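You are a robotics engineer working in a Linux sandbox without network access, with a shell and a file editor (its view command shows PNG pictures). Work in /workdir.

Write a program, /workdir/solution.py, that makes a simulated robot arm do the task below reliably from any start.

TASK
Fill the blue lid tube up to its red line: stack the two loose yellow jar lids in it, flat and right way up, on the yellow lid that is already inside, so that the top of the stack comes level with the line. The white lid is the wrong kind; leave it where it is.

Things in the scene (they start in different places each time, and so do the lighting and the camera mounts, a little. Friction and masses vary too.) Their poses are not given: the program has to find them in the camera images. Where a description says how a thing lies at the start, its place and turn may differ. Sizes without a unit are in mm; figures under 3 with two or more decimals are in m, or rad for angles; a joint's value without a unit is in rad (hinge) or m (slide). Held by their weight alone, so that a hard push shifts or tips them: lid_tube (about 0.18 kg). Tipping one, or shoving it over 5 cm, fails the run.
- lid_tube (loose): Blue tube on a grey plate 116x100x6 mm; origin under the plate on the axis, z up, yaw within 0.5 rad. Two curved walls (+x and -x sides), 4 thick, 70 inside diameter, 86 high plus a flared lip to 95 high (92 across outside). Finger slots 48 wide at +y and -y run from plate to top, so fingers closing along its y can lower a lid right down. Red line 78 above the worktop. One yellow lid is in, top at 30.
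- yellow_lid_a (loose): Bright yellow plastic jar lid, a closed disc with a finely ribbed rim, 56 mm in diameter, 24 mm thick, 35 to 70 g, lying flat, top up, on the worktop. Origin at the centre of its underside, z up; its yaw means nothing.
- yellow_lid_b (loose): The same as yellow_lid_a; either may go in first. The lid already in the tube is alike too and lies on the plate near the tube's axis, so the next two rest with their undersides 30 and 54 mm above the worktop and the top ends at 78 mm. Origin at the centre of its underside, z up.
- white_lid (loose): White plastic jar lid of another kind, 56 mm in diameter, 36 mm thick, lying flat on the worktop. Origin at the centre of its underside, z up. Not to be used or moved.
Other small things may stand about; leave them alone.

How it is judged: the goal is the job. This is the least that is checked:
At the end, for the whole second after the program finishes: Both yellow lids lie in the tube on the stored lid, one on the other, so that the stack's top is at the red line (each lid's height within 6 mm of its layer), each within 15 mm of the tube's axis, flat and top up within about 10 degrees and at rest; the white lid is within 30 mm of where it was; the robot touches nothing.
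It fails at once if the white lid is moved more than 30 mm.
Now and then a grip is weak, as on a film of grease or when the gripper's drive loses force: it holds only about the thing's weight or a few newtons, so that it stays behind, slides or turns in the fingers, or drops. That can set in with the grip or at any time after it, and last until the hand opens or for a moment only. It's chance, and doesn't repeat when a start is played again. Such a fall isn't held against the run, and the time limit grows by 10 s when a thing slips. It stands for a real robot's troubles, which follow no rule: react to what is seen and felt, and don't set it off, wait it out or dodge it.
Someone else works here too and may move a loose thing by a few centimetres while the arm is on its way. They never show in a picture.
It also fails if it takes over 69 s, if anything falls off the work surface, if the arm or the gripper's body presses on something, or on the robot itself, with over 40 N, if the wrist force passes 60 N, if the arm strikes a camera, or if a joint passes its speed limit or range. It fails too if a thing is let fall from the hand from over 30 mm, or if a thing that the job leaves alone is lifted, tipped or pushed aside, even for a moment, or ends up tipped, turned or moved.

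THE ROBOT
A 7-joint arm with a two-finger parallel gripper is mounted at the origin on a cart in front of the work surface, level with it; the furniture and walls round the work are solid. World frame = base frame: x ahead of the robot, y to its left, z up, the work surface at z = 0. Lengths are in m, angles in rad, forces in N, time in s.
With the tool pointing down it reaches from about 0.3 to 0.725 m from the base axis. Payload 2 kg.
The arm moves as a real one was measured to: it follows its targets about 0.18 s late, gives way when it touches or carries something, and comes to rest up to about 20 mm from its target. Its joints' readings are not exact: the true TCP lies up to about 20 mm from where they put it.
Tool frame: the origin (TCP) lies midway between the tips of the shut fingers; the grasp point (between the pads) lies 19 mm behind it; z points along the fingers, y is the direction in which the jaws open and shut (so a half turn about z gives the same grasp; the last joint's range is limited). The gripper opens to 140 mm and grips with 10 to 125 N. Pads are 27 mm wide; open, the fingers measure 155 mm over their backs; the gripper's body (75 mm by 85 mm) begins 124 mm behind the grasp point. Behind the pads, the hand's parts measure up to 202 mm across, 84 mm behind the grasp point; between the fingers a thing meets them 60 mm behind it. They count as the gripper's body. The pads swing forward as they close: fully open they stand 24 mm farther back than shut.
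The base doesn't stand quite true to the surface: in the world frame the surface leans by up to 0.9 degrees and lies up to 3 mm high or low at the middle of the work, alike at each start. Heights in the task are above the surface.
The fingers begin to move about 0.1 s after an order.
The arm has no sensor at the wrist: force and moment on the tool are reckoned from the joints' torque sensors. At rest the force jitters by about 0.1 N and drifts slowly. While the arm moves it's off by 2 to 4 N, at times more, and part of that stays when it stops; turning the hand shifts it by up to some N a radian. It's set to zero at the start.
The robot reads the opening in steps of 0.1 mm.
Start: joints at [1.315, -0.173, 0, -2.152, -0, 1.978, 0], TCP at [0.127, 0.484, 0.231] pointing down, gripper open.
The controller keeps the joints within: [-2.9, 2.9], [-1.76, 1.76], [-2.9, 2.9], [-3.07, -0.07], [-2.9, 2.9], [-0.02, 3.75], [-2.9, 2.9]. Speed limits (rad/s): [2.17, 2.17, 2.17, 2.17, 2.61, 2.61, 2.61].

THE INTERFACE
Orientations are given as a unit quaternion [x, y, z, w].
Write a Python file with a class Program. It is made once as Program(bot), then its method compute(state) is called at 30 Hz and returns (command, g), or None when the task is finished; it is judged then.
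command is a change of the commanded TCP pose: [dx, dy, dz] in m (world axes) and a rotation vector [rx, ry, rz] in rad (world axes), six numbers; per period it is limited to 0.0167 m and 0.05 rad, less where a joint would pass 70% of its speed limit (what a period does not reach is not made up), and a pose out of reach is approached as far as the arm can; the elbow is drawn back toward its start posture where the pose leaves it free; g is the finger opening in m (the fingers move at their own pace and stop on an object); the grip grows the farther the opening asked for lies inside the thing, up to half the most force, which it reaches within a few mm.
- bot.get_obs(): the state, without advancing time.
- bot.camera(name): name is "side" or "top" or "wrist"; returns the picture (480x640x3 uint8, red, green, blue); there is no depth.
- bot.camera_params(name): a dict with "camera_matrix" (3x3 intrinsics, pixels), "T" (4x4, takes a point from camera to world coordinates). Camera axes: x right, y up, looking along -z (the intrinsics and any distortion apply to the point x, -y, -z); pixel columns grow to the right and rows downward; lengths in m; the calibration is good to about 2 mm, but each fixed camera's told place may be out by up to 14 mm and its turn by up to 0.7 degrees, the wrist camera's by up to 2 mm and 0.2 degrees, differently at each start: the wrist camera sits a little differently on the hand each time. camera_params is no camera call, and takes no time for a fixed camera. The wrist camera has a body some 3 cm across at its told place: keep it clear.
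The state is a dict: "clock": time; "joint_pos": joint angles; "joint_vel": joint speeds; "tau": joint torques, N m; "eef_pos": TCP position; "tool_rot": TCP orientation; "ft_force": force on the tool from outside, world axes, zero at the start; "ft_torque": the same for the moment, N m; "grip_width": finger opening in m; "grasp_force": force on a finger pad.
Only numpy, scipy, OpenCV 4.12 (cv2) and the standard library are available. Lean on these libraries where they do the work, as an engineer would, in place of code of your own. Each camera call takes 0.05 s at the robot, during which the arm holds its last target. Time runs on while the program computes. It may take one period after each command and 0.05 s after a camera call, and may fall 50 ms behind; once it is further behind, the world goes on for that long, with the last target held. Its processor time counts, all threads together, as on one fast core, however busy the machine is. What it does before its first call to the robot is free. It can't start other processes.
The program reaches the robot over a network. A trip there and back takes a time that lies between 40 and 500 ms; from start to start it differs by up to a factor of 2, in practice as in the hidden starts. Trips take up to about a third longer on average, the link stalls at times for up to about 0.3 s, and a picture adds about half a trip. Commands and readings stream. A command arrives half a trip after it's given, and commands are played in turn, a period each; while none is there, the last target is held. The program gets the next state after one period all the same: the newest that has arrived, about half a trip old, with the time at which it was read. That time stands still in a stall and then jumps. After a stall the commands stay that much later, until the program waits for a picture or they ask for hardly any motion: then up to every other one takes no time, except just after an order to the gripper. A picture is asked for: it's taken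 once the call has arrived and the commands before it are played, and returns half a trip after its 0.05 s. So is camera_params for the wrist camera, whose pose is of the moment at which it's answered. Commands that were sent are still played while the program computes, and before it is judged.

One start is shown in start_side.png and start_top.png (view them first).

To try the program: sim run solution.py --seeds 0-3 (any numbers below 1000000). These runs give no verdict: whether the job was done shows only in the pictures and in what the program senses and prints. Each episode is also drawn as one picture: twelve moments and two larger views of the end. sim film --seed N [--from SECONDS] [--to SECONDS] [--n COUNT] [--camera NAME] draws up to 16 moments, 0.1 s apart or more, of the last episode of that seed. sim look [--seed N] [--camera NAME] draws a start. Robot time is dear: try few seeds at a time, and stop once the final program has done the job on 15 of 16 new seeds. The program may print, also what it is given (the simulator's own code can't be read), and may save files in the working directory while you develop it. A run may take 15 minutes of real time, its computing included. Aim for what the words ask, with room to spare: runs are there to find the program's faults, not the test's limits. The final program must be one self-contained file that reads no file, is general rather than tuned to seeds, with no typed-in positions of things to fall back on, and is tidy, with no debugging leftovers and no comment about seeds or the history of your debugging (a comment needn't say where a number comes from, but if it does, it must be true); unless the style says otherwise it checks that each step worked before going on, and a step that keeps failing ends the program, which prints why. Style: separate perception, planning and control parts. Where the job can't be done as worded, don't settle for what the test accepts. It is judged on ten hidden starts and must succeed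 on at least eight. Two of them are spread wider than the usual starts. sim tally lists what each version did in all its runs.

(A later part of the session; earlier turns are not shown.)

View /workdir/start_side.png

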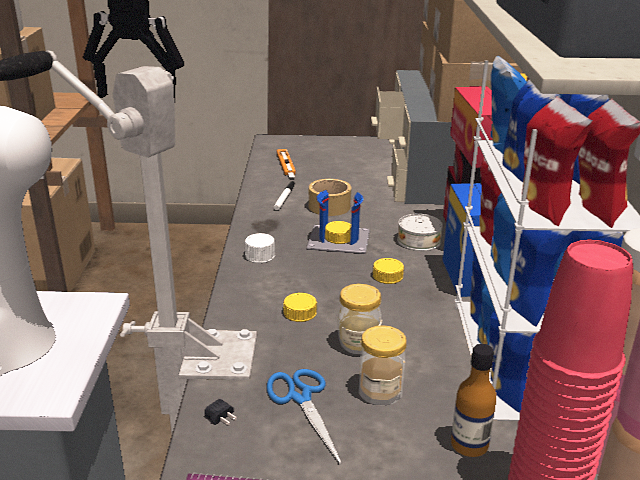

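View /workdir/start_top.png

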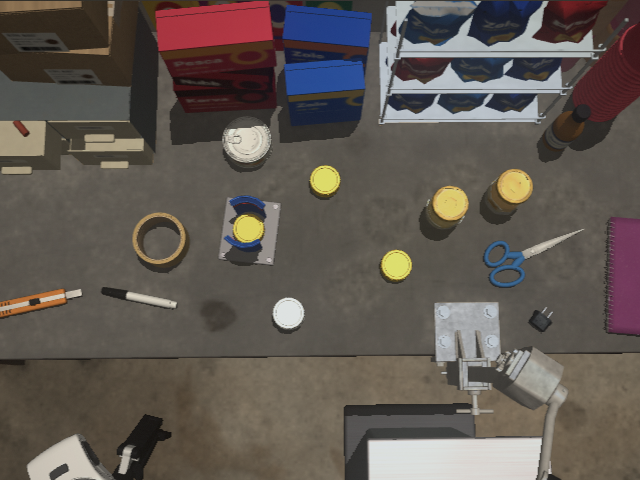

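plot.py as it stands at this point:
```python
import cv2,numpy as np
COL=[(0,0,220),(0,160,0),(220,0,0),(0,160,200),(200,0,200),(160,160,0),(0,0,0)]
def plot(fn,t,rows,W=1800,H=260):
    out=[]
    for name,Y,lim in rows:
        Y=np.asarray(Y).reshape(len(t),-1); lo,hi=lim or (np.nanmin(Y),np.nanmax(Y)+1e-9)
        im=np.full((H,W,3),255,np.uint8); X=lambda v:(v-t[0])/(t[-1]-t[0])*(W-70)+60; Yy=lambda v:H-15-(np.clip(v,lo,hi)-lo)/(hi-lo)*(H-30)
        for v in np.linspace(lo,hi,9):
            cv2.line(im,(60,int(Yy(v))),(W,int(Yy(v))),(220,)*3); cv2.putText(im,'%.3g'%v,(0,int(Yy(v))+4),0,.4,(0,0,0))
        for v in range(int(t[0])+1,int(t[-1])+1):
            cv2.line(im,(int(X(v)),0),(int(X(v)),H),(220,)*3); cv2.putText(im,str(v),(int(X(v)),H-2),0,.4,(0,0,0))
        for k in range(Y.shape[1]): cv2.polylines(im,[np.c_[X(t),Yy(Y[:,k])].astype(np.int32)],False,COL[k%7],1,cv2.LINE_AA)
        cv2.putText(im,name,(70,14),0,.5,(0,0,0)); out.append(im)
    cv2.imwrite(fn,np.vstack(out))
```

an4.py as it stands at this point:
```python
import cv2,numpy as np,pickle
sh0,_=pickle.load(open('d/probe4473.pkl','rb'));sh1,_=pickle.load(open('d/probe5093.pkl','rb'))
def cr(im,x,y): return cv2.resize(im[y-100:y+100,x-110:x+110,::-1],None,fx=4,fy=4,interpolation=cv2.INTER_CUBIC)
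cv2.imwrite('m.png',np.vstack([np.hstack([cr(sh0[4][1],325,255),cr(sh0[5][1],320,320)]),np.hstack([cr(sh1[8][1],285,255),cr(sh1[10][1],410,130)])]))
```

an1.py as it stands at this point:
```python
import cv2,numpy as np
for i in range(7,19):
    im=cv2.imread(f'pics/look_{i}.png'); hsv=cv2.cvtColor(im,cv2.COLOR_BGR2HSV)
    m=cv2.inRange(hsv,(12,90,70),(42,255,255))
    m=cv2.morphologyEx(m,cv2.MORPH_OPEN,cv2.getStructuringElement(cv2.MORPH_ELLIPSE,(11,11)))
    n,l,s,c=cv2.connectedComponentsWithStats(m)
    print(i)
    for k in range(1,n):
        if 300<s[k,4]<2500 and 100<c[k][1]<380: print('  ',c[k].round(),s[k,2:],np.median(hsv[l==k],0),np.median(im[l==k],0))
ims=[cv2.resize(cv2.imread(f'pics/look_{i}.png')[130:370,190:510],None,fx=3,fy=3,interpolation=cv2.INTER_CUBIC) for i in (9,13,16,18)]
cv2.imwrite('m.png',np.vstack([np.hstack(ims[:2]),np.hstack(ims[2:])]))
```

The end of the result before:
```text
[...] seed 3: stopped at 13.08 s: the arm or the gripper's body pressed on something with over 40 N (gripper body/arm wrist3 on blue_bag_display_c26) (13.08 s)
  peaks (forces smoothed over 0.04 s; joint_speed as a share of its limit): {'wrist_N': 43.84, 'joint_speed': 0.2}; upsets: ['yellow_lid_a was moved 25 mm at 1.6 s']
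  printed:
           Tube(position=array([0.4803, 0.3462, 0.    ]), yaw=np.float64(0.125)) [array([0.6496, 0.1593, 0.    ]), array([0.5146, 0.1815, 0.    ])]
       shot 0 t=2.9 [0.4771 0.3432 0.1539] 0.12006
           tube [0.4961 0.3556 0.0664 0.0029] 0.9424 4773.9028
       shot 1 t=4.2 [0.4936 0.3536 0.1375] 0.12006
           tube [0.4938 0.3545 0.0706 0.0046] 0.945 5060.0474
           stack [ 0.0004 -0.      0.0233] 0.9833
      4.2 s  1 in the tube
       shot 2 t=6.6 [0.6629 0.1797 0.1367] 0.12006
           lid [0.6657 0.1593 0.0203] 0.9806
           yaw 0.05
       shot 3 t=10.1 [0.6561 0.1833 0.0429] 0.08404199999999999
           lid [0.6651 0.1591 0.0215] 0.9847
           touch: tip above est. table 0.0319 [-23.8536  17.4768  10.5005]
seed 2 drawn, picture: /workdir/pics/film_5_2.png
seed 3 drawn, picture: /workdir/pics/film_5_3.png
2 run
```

```bash
cd /workdir; sim film --seed 3 --from 7 --to 13 --n 4 --camera side; sim film --seed 3 --from 7 --to 13 --n 4 --camera top
```

View /workdir/pics/film_5_3.png

```text
picture: /workdir/pics/part_0_3.png
picture: /workdir/pics/part_1_3.png
```

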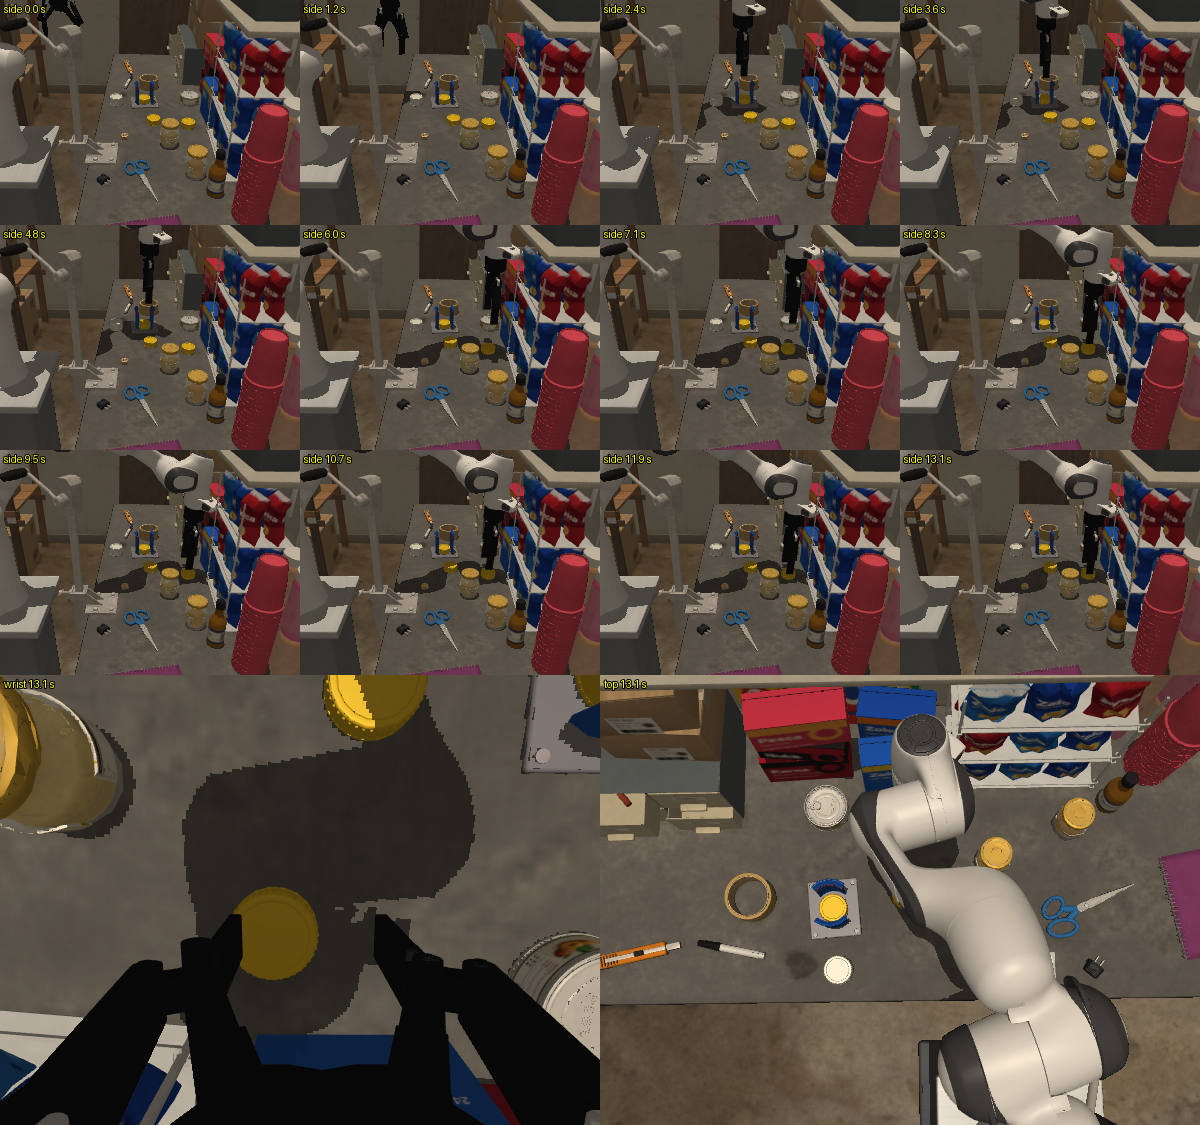

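```bash
cd /workdir; python3 - <<'E'
import pickle,cv2,numpy as np
sh,_=pickle.load(open('d/probe4473.pkl','rb'))
a=cv2.resize(sh[0][1][:240,140:640,::-1],None,fx=3,fy=3,interpolation=cv2.INTER_CUBIC)
b=cv2.resize(sh[1][1][:320,140:640,::-1],None,fx=3,fy=3,interpolation=cv2.INTER_CUBIC)
cv2.imwrite('m.png',np.vstack([a,b]))
E
mkdir -p tops; for s in $(seq 100 139); do f=$(sim look --seed $s --camera top | awk '{print $2}'); cp $f tops/$s.png; done
cat > an7.py <<'E'
import pickle,glob
def trace(*a):pass
exec(open('p1.py').read()+open('p2.py').read())
np.set_printoptions(precision=3,suppress=True,linewidth=150)
sh,_=pickle.load(open('d/probe4473.pkl','rb')); cp=sh[0][2]
L=[];T=[];out=[]
for f in sorted(glob.glob('tops/*.png'))+[f'pics/look_{i}.png' for i in range(7,19)]:
    im=cv2.imread(f); v=View(im[...,::-1].copy(),cp); t,l=survey_scene(v)
    print(f,t.position[:2],t.yaw,len(l),np.array(sorted(r for c,r in yellow_discs(v,.024) if r>.018))*1e3); L+=l[:2];T.append(t.position)
L=np.array(L);T=np.array(T);print(L.min(0),L.max(0),T.min(0),T.max(0)); print(L[np.argsort(-L[:,0])[:12],:2]);print(L[np.argsort(L[:,1])[:12],:2])
E
python3 an7.py
```

View /workdir/m.png

```text
tops/100.png [0.473 0.427] -0.5 2 [26.233 26.238 26.537 31.146 31.47 ]
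tops/101.png [0.563 0.29 ] 0.0 2 [23.501 25.947 26.214 30.912 31.051]
tops/102.png [0.423 0.292] -0.125 2 [26.149 26.599 26.612 31.424 31.496]
tops/103.png [0.433 0.272] 0.375 2 [25.804 26.3   26.41  30.842 31.632]
tops/104.png [0.541 0.339] -0.375 2 [24.613 27.222 27.325 31.781 32.325]
tops/105.png [0.471 0.343] 0.0 2 [25.1   25.984 26.343 31.382 31.551]
tops/106.png [0.627 0.271] -0.125 2 [22.651 26.79  27.    31.561 31.902]
tops/107.png [0.512 0.315] 0.25 2 [24.408 26.49  26.803 31.145 31.908]
tops/108.png [0.519 0.344] -0.125 2 [21.663 23.879 23.969 23.975 24.894 26.743 26.85  26.922 31.783 31.995]
tops/109.png [0.514 0.39 ] -0.25 2 [24.079 26.634 27.046 31.927 32.32 ]
tops/110.png [0.503 0.411] 0.0 2 [18.088 24.007 26.896 26.913 31.529 31.893]
tops/111.png [0.526 0.261] 0.125 2 [25.865 26.841 27.208 32.154 32.415]
tops/112.png [0.46 0.39] -0.5 2 [25.391 26.703 26.797 31.57  31.942]
tops/113.png [0.558 0.389] 0.0 2 [24.307 25.663 25.799 30.773 31.568]
tops/114.png [0.546 0.278] 0.25 2 [25.207 26.199 26.595 31.446 31.677]
tops/115.png [0.453 0.343] 0.25 2 [24.419 26.5   26.786 31.601 31.935]
tops/116.png [0.498 0.37 ] 0.375 2 [25.172 26.626 26.643 31.554 31.742]
tops/117.png [0.538 0.383] -0.125 2 [24.041 26.45  26.486 31.41  31.637]
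tops/118.png [0.439 0.362] -0.25 2 [25.514 25.978 26.137 31.048 31.355]
tops/119.png [0.548 0.329] -0.375 2 [23.519 26.257 26.339 31.331 31.368]
tops/120.png [0.475 0.405] 0.125 3 [25.48  26.085 26.332 27.167 31.001]
tops/121.png [0.552 0.278] 0.125 2 [23.952 26.409 26.733 30.84  31.001]
tops/122.png [0.556 0.389] -0.25 2 [24.749 26.787 26.826 31.5   31.813]
tops/123.png [0.563 0.375] -0.375 2 [24.113 26.617 26.89  31.57  31.651]
tops/124.png [0.418 0.367] 0.25 2 [25.793 26.291 26.454 31.61  31.956]
tops/125.png [0.557 0.33 ] -0.375 2 [24.391 26.229 26.888 31.623 32.029]
tops/126.png [0.55  0.326] 0.5 2 [24.714 26.661 26.904 31.942 32.16 ]
tops/127.png [0.618 0.247] 0.375 2 [18.479 19.332 23.379 26.486 26.741 31.973 31.995]
tops/128.png [0.537 0.281] -0.125 2 [25.027 27.105 27.232 31.824 32.089]
tops/129.png [0.505 0.392] 0.375 2 [25.58  26.901 26.936 31.394 31.792]
tops/130.png [0.576 0.386] -0.125 2 [24.152 26.307 26.319 31.245 31.414]
tops/131.png [0.482 0.397] -0.375 2 [21.669 21.669 21.875 24.938 26.044 26.362 31.001 31.306]
tops/132.png [0.596 0.312] 0.375 2 [24.698 26.337 26.722 31.369 31.667]
tops/133.png [0.469 0.306] 0.125 2 [25.759 26.801 26.968 31.356 31.606]
tops/134.png [0.434 0.361] 0.25 2 [25.884 26.718 26.999 32.27  32.363]
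tops/135.png [0.506 0.274] 0.5 2 [25.168 26.663 26.961 31.358 31.449]
tops/136.png [0.425 0.378] -0.125 2 [25.781 25.919 25.951 31.099 31.393]
tops/137.png [0.572 0.278] 0.125 2 [24.547 26.818 27.068 32.085 32.205]
tops/138.png [0.546 0.322] 0.5 2 [24.92  26.389 26.794 30.915 31.706]
tops/139.png [0.437 0.373] -0.5 2 [26.204 26.379 26.461 31.395 31.68 ]
pics/look_7.png [0.446 0.394] -0.5 2 [26.636 26.802 27.032 32.01  32.156]
pics/look_8.png [0.55  0.367] 0.5 2 [24.852 27.118 27.627 32.14  32.305]
pics/look_9.png [0.601 0.274] -0.375 2 [23.442 26.428 26.629 31.278 31.713]
pics/look_10.png [0.501 0.363] 0.125 2 [24.117 26.541 26.599 31.316 31.723]
pics/look_11.png [0.476 0.295] -0.375 2 [25.887 26.426 27.099 31.951 32.204]
pics/look_12.png [0.489 0.359] -0.25 2 [23.865 26.092 26.221 30.831 31.336]
pics/look_13.png [0.539 0.267] -0.125 2 [25.249 26.202 26.212 31.198 31.253]
pics/look_14.png [0.451 0.403] -0.25 2 [26.571 26.75  27.18  31.918 32.17 ]
pics/look_15.png [0.407 0.42 ] 0.25 2 [25.645 26.699 26.727 31.47  31.512]
pics/look_16.png [0.447 0.286] 0.25 2 [26.196 26.354 26.442 31.372 31.649]
pics/look_17.png [0.569 0.407] -0.375 2 [23.526 26.092 26.66  31.161 31.238]
pics/look_18.png [0.398 0.274] -0.5 2 [26.592 26.962 27.207 31.43  31.984]
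[0.346 0.059 0.   ] [0.682 0.439 0.   ] [0.398 0.247 0.   ] [0.627 0.427 0.   ]
[[0.682 0.216]
 [0.679 0.236]
 [0.671 0.18 ]
 [0.67  0.073]
 [0.669 0.136]
 [0.669 0.124]
 [0.664 0.187]
 [0.662 0.283]
 [0.653 0.231]
 [0.647 0.218]
 [0.647 0.133]
 [0.645 0.113]]
[[0.513 0.059]
 [0.67  0.073]
 [0.459 0.077]
 [0.472 0.084]
 [0.602 0.096]
 [0.459 0.1  ]
 [0.637 0.103]
 [0.645 0.113]
 [0.604 0.119]
 [0.669 0.124]
 [0.419 0.128]
 [0.597 0.128]]
```

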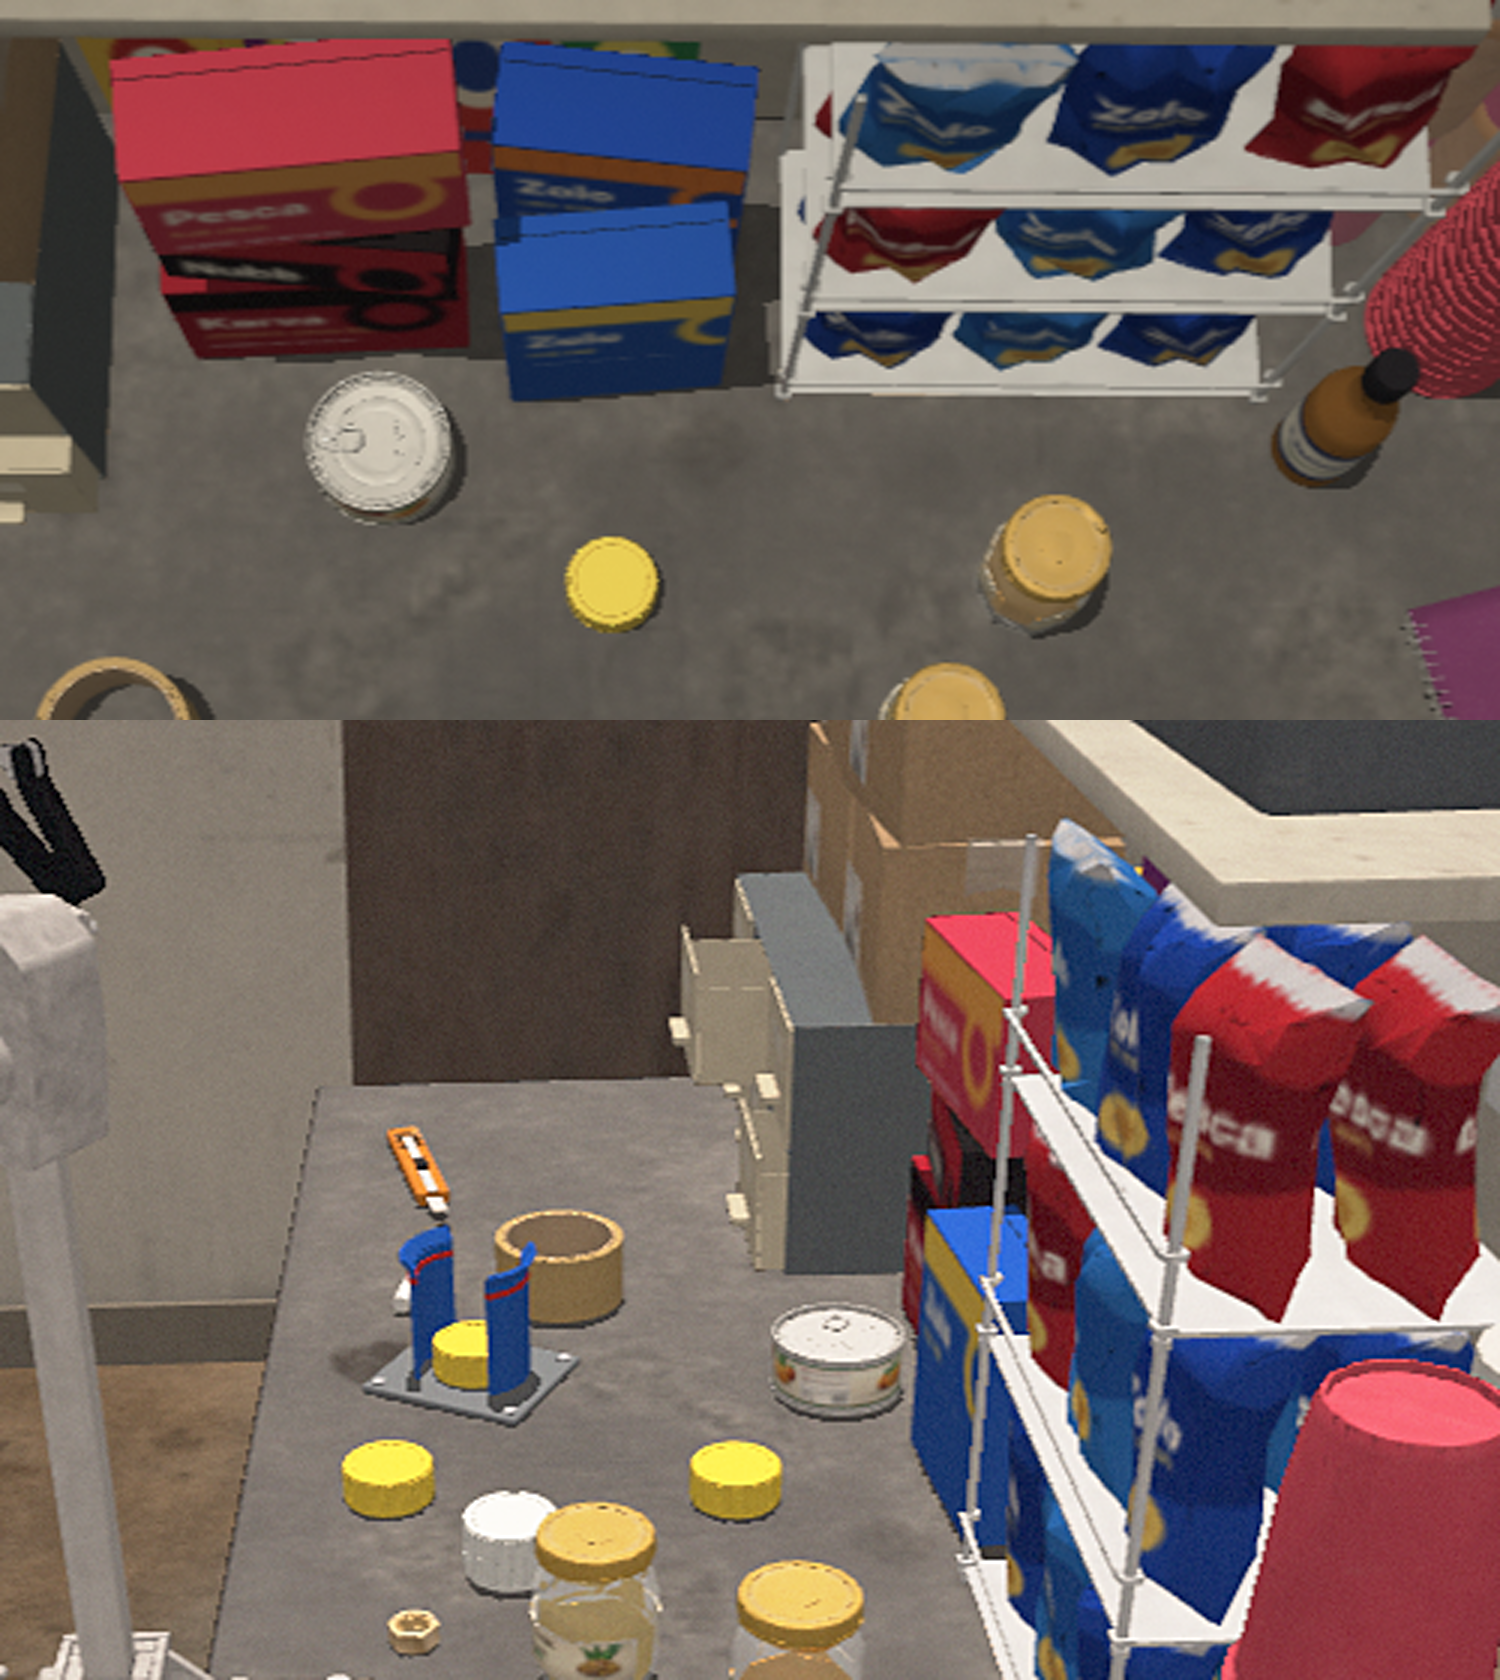

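```bash
cd /workdir; cat > an8.py <<'E'
import pickle
def trace(*a):pass
exec(open('p1.py').read()+open('p2.py').read())
np.set_printoptions(precision=3,suppress=True,linewidth=150)
sh,_=pickle.load(open('d/probe4473.pkl','rb'))
a=View(*sh[0][1:3]);b=View(*sh[1][1:3])
def tri(n,p,q,raw=False):
    if not raw: p=(p[0]/3+140,p[1]/3);q=(q[0]/3+140,(q[1]-720)/3)
    d1=a.on_level(p,0)-a.origin;d2=b.on_level(q,0)-b.origin
    t=np.linalg.lstsq(np.c_[d1,-d2],b.origin-a.origin,rcond=None)[0]
    print(n,a.origin+t[0]*d1,b.origin+t[1]*d2)
tri('lid',(612,580),(735,1462));tri('post top',(862,97),(1032,836));tri('post low',(783,390),(966,1520));tri('post mid',(833,203),(1010,1070))
tri('blue',(728,297),(965,1300));tri('blue2',(500,312),(925,1215));tri('red',(118,180),(928,918));tri('red2',(458,152),(1000,1000));tri('shelf',(1490,25),(1222,882))
tri('jar',(1058,546),(800,1592));tri('opener top',(545,381),(140,66),True);tri('opener base',(484,344),(172,312),True);tri('drawer',(100,440),(765,1080))
cv2.imwrite('m.png',np.vstack([np.hstack([cv2.imread(f'tops/{i}.png') for i in r]) for r in ((120,108),(127,131))]))
E
python3 an8.py
```

View /workdir/m.png

```text
lid [0.606 0.227 0.024] [0.594 0.227 0.021]
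post top [0.731 0.118 0.421] [0.721 0.119 0.416]
post low [0.719 0.124 0.038] [0.713 0.124 0.036]
post mid [0.73  0.12  0.305] [0.719 0.12  0.3  ]
blue [0.734 0.163 0.161] [0.713 0.164 0.153]
blue2 [0.727 0.288 0.156] [0.713 0.289 0.151]
red [0.752 0.471 0.284] [0.74  0.472 0.28 ]
red2 [0.766 0.303 0.283] [0.752 0.304 0.277]
shelf [ 0.741 -0.137  0.465] [ 0.732 -0.135  0.46 ]
jar [ 0.609 -0.027  0.093] [ 0.6   -0.027  0.091]
opener top [ 0.286 -0.012  0.431] [ 0.261 -0.018  0.433]
opener base [ 0.335 -0.008  0.068] [ 0.254 -0.027  0.07 ]
drawer [0.653 0.504 0.167] [0.64  0.504 0.163]
```

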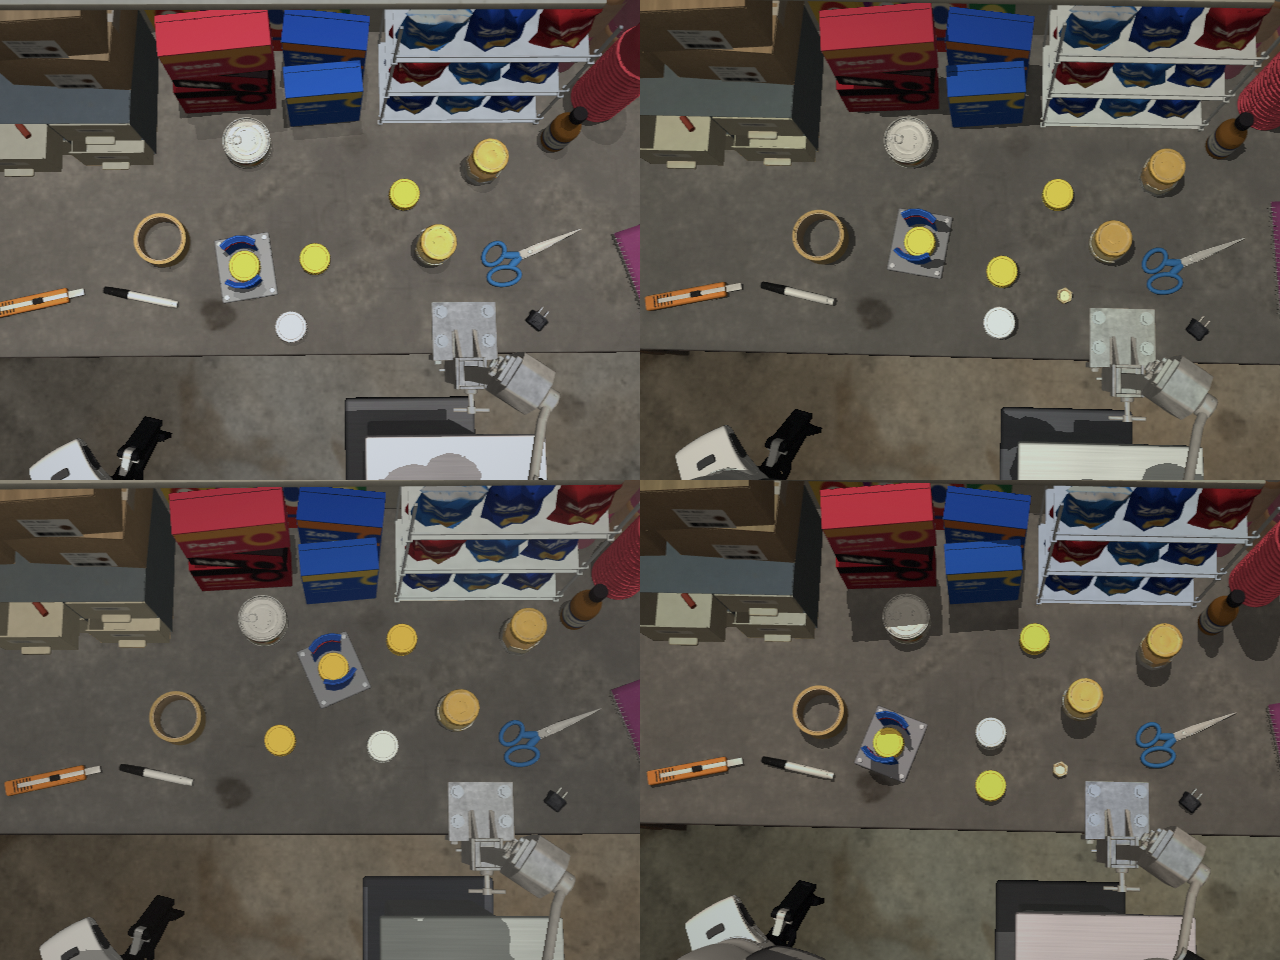

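```bash
cd /workdir; cat > show.py <<'E'
import pickle,sys,cv2,numpy as np
from plot import plot
sh,log=pickle.load(open(f'd/run{sys.argv[1]}.pkl','rb'))
idx=[int(a) for a in sys.argv[2:]]
if idx:
    ims=[cv2.putText(cv2.resize(sh[i][0][150:390,200:440,::-1],None,fx=2.5,fy=2.5,interpolation=cv2.INTER_CUBIC),str(i),(5,25),0,.8,(0,255,0),2) for i in idx]
    ims+=[ims[0]*0]*(-len(ims)%3)
    cv2.imwrite('m.png',np.vstack([np.hstack(ims[i:i+3]) for i in range(0,len(ims),3)]))
t=np.array([l[0]['clock'] for l in log]); g=lambda k:np.array([l[0][k] for l in log]); P=g('eef_pos');C=np.array([l[1] for l in log])
plot('p.png',t,[('err',(P-C)*1e3,(-12,12)),('trim',np.array([l[2] for l in log])*1e3,(-12,12)),('F',g('ft_force'),(-12,12)),('z',np.c_[P[:,2],C[:,2]],(-.02,.14)),('w,gf',np.c_[g('grip_width')*1e3,g('grasp_force')],(0,120))])
E
python3 show.py 3 3 4 5 7 8 9 15 16 17
```

View /workdir/m.png

View /workdir/p.png

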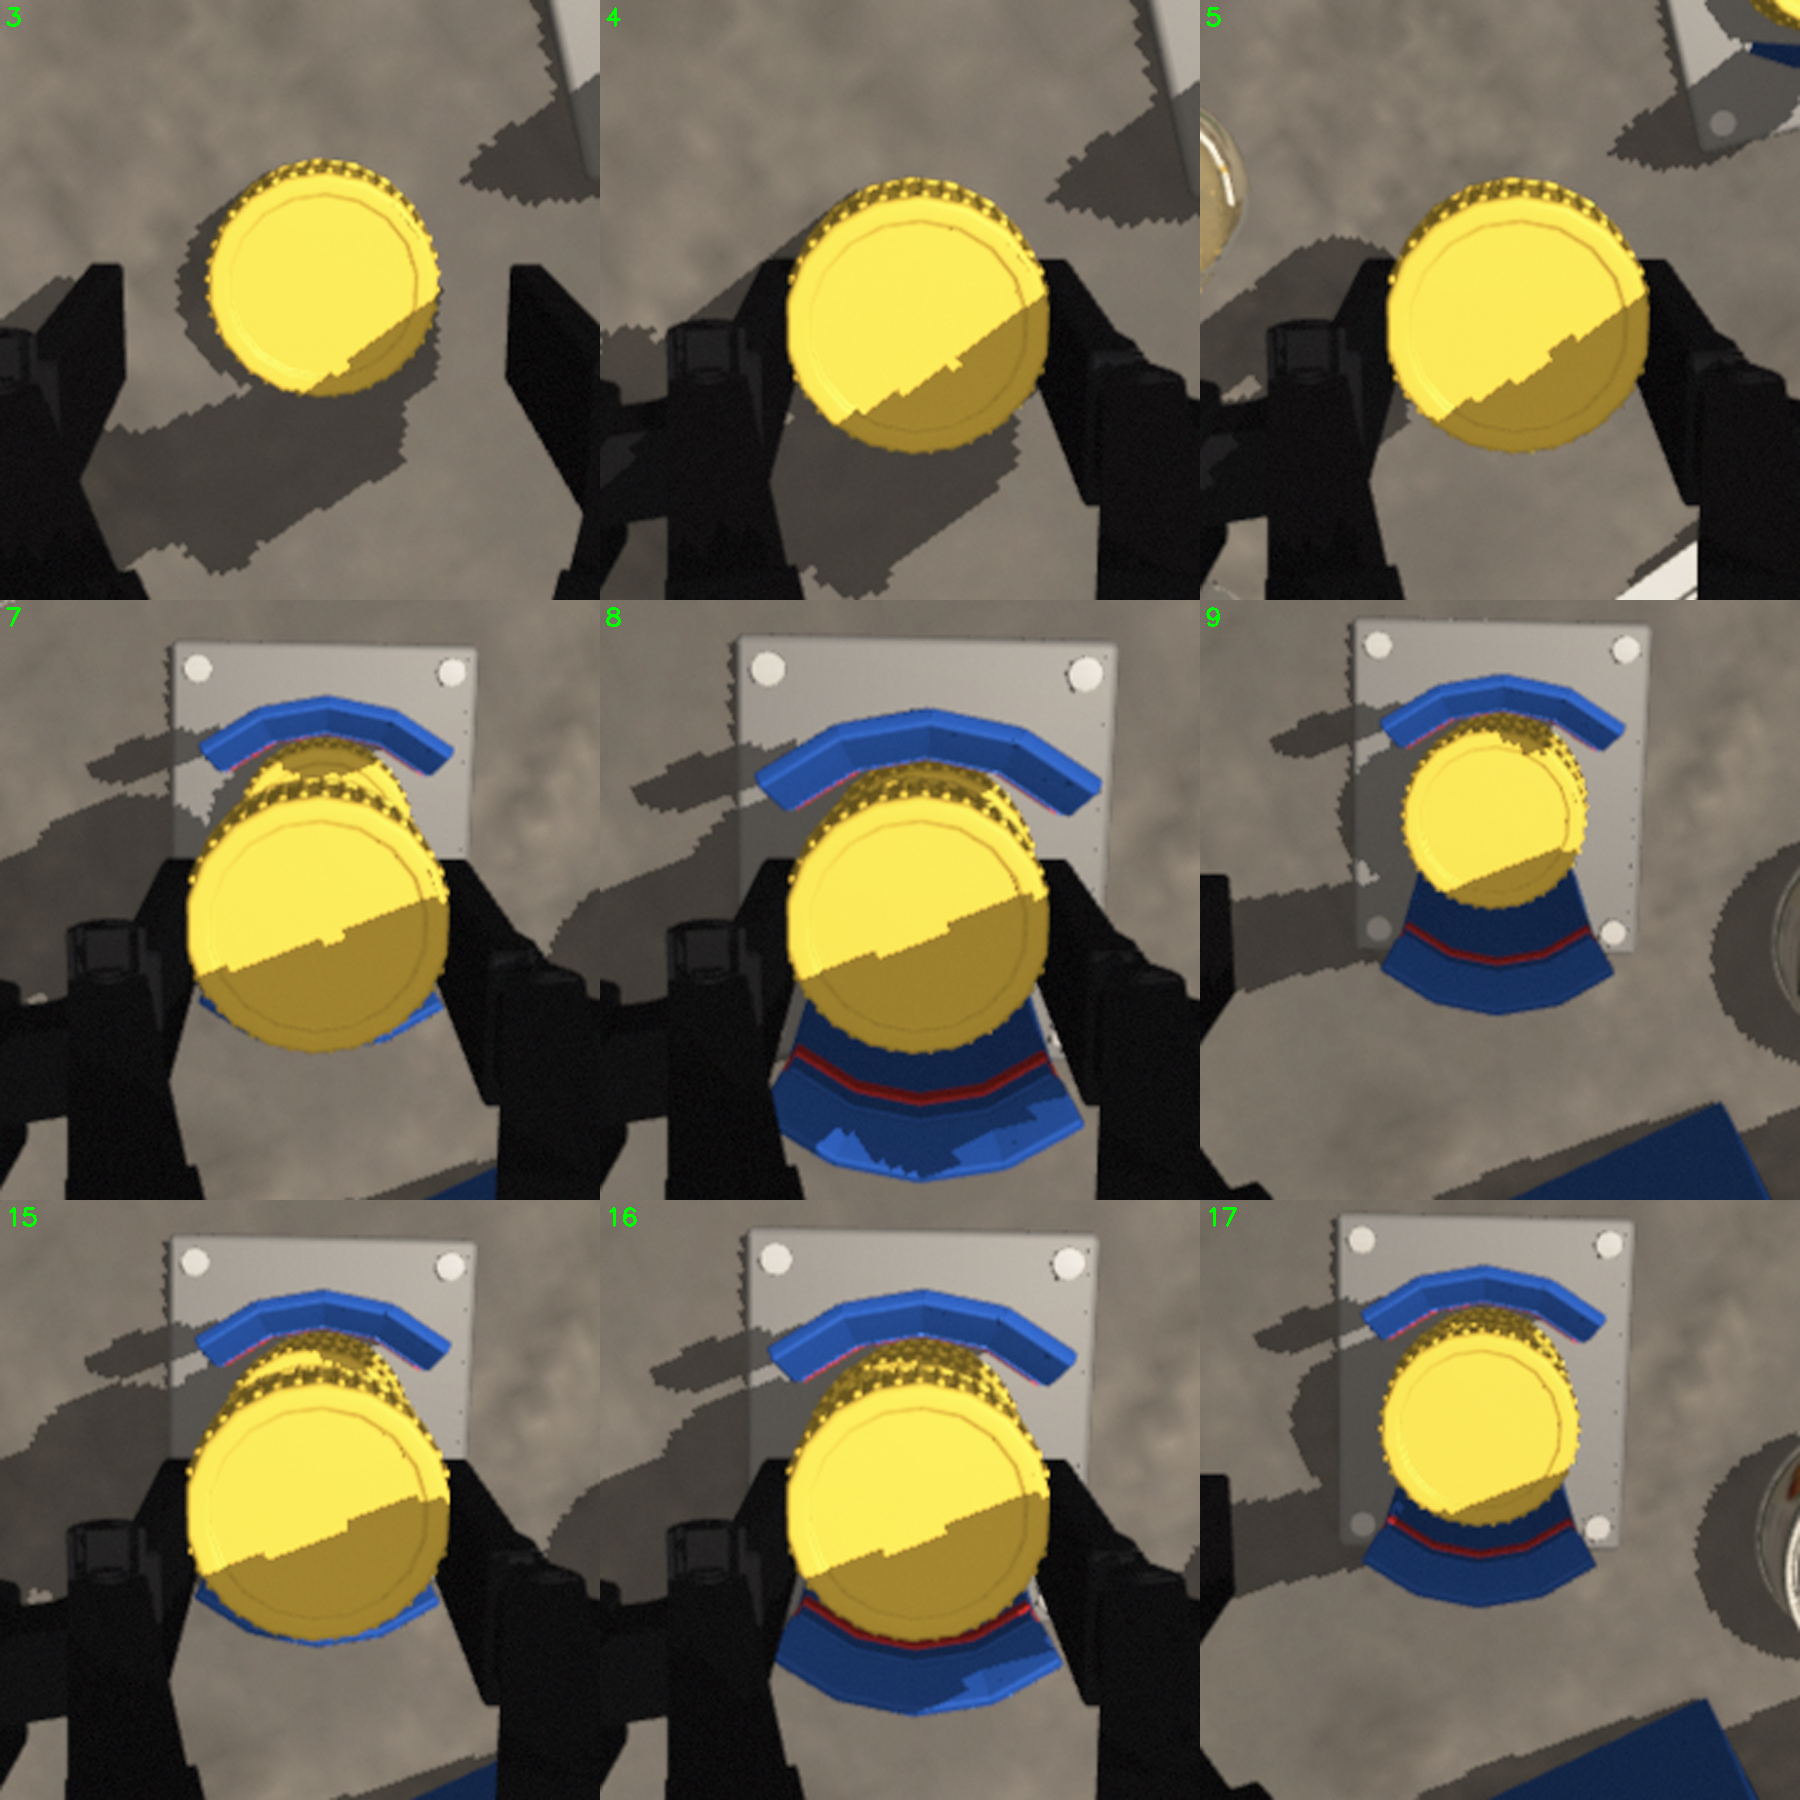

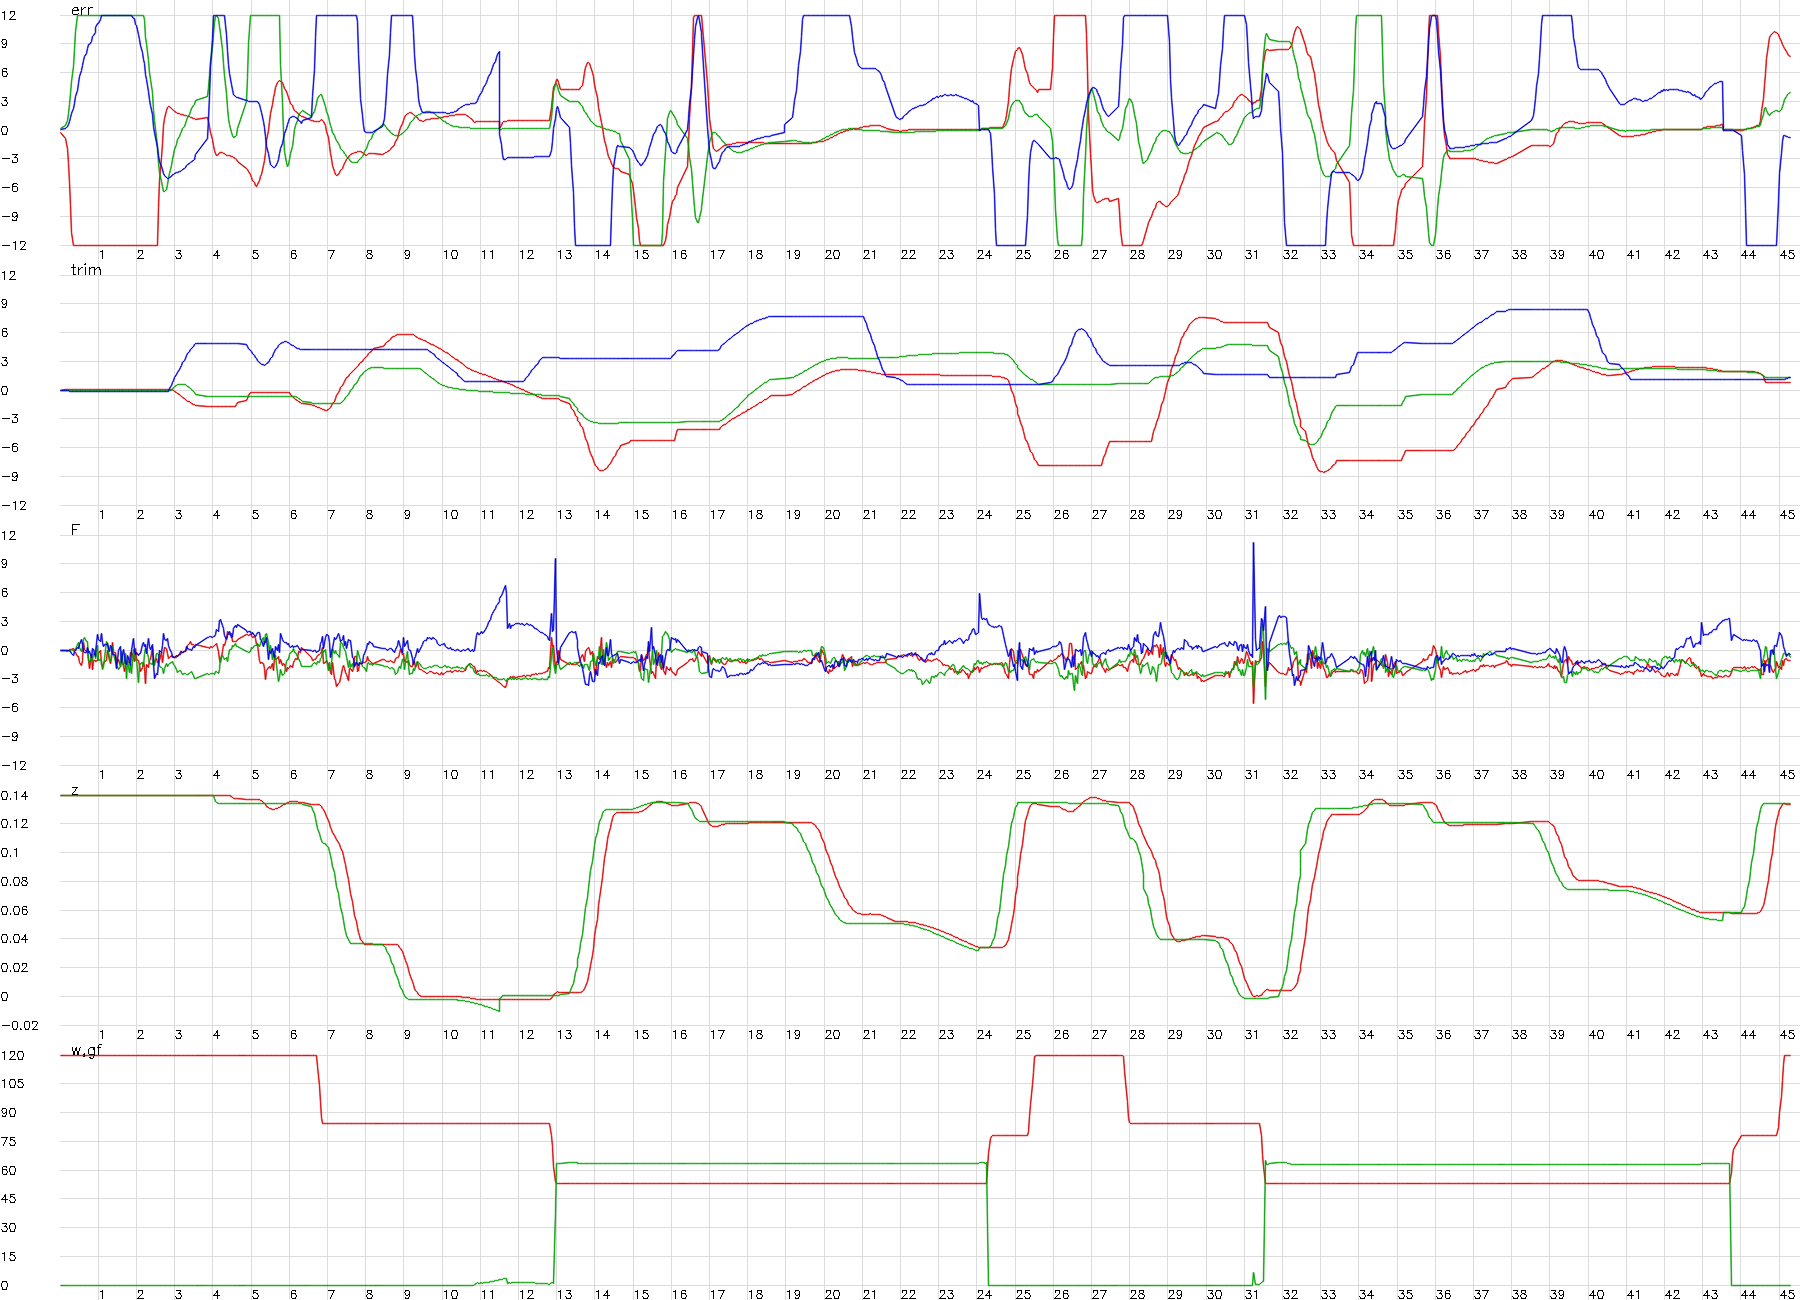

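```bash
cd /workdir; cat > an9.py <<'E'
import pickle
def trace(*a):pass
exec(open('p1.py').read()+open('p2.py').read())
np.set_printoptions(precision=4,suppress=True,linewidth=150)
G=[.0272,.0015,.0015,.001]
def lid_shape(centre, tilt=(0.0, 0.0, 0.0), height=LID_HEIGHT):
    a = np.linspace(0, 2 * np.pi, 32, endpoint=False)
    R,c,cz,b=G
    pts=np.concatenate([np.c_[r*np.cos(a),r*np.sin(a),0*a+z] for r,z in ((R-c,height/2),(R,height/2-cz),(R,-height/2+b),(R-b,-height/2))])
    return [Rotation.from_rotvec(tilt).apply(pts) + centre]
sh,_=pickle.load(open('d/run3.pkl','rb'))
def V(i):
    im,cp,st=sh[i]; ax=Rotation.from_quat(st['tool_rot']).as_matrix(); return View(im,cp,finger_shape(st['eef_pos'],ax,st['grip_width'])),st['eef_pos'],ax
s0,_=pickle.load(open('d/probe4473.pkl','rb'))
for G in ([.0272,0,0,0],[.0272,.0015,.0015,.001],[.0275,.002,.003,.001],[.0275,.002,.004,.0015],[.0272,.002,.003,.002],[.027,.001,.002,.001]):
    print(G)
    for i in (4,5,13):
        v,p,ax=V(i); g=measure_grip(v,p,ax,Grip(np.array([0,0,-.012]),0)); print('  grip',g.offset,round(g.tilt,3))
    o=[]
    for i,c in ((2,[.6029,.1149,.028]),(3,[.6029,.1149,.028]),(10,[.478,.327,.028]),(11,[.474,.329,.028])):
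        t,ov=fit_flat_lid(V(i)[0],np.array(c)); o+=[t[2]-.024,ov]
    print('  table',np.array(o))
    o=[]
    for i in (3,4,5,8,9,10,11,12,15,16):
        t,ov=fit_flat_lid(View(*s0[i][1:3]),np.array([.402,.239,.026])); o+=[[*t,ov]]
    print(np.array(o).T)
E
python3 an9.py
```

```text
[0.0272, 0, 0, 0]
  grip [-0.0014 -0.0009 -0.0077] -0.185
  grip [-0.0013 -0.0008 -0.0073] -0.181
  grip [-0.0044 -0.0011 -0.0073] -0.171
  table [0.0015 0.9783 0.0018 0.9801 0.0044 0.9806 0.0029 0.9806]
[[0.4029 0.4017 0.4015 0.4014 0.4032 0.4015 0.4013 0.4007 0.4033 0.403 ]
 [0.2416 0.2427 0.2427 0.2433 0.2388 0.2403 0.2413 0.2411 0.2374 0.2375]
 [0.029  0.029  0.029  0.0296 0.0286 0.0287 0.0289 0.0292 0.0259 0.0247]
 [0.9779 0.9763 0.9758 0.9782 0.9782 0.9788 0.9821 0.9814 0.9821 0.981 ]]
[0.0272, 0.0015, 0.0015, 0.001]
  grip [-0.0026 -0.0007 -0.0108] -0.12
  grip [-0.0024 -0.0007 -0.0102] -0.118
  grip [-0.0054 -0.001  -0.0103] -0.116
  table [0.0037 0.9796 0.0038 0.9825 0.0071 0.9828 0.0049 0.9824]
[[0.4027 0.4016 0.4009 0.4014 0.4029 0.4011 0.4004 0.4004 0.4037 0.4041]
 [0.2427 0.2436 0.244  0.2438 0.2388 0.2403 0.2412 0.2409 0.2373 0.2371]
 [0.0328 0.0318 0.0324 0.0319 0.0311 0.0312 0.032  0.0317 0.0286 0.0277]
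 [0.9823 0.9834 0.9823 0.9824 0.9792 0.9805 0.9844 0.9827 0.9833 0.9872]]
[0.0275, 0.002, 0.003, 0.001]
  grip [-0.0026 -0.0007 -0.0099] -0.079
  grip [-0.0024 -0.0007 -0.0094] -0.072
  grip [-0.0054 -0.001  -0.0093] -0.087
  table [0.002  0.9802 0.0031 0.9835 0.0059 0.9829 0.0042 0.9832]
[[0.4028 0.4016 0.4011 0.4014 0.4036 0.4017 0.4011 0.4009 0.4032 0.404 ]
 [0.2421 0.2431 0.2435 0.2432 0.2388 0.2403 0.2413 0.2413 0.2374 0.237 ]
 [0.032  0.0316 0.0322 0.0312 0.0287 0.0296 0.0312 0.0302 0.0276 0.0285]
 [0.9844 0.986  0.9842 0.984  0.9795 0.9814 0.9847 0.9832 0.9832 0.9873]]
[0.0275, 0.002, 0.004, 0.0015]
  grip [-0.0031 -0.0007 -0.0114] -0.045
  grip [-0.0029 -0.0007 -0.0109] -0.038
  grip [-0.0061 -0.0009 -0.0112] -0.005
  table [0.0035 0.9802 0.0045 0.9839 0.0075 0.9831 0.0054 0.9832]
[[0.4027 0.4015 0.4008 0.4014 0.4034 0.4015 0.4005 0.4007 0.4035 0.4044]
 [0.2428 0.244  0.2444 0.2436 0.2388 0.2403 0.2412 0.2411 0.2373 0.237 ]
 [0.0343 0.034  0.0343 0.033  0.0305 0.0312 0.0332 0.0319 0.0293 0.0296]
 [0.9845 0.9864 0.985  0.9846 0.9795 0.9818 0.9833 0.9829 0.9823 0.9883]]
[0.0272, 0.002, 0.003, 0.002]
  grip [-0.0036 -0.0007 -0.0136] -0.046
  grip [-0.0033 -0.0006 -0.013 ] -0.065
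  grip [-0.0063 -0.0009 -0.0131] -0.057
  table [0.0058 0.9804 0.0059 0.9835 0.0098 0.9833 0.0069 0.9832]
[[0.4025 0.4014 0.4001 0.4013 0.4027 0.4008 0.3995 0.4001 0.4043 0.4054]
 [0.2441 0.2451 0.2459 0.2447 0.2388 0.2403 0.2412 0.2407 0.2372 0.2366]
 [0.0372 0.0358 0.037  0.0354 0.0335 0.0333 0.0353 0.0341 0.0315 0.0311]
 [0.9845 0.9864 0.9845 0.9843 0.9796 0.9814 0.9838 0.9834 0.9826 0.9886]]
[0.027, 0.001, 0.002, 0.001]
  grip [-0.0032 -0.0007 -0.0125] -0.108
  grip [-0.003  -0.0007 -0.0119] -0.111
  grip [-0.006  -0.0009 -0.0121] -0.114
  table [0.0067 0.9795 0.0063 0.9816 0.0099 0.9832 0.0072 0.9826]
[[0.4025 0.4014 0.4004 0.4013 0.4024 0.4005 0.3995 0.3998 0.4044 0.405 ]
 [0.2441 0.2449 0.2453 0.2447 0.2388 0.2403 0.2412 0.2406 0.2372 0.2369]
 [0.0369 0.035  0.0355 0.0351 0.0346 0.0342 0.035  0.0347 0.0314 0.0299]
 [0.9828 0.984  0.9827 0.983  0.979  0.9808 0.9846 0.9832 0.9832 0.9879]]
```

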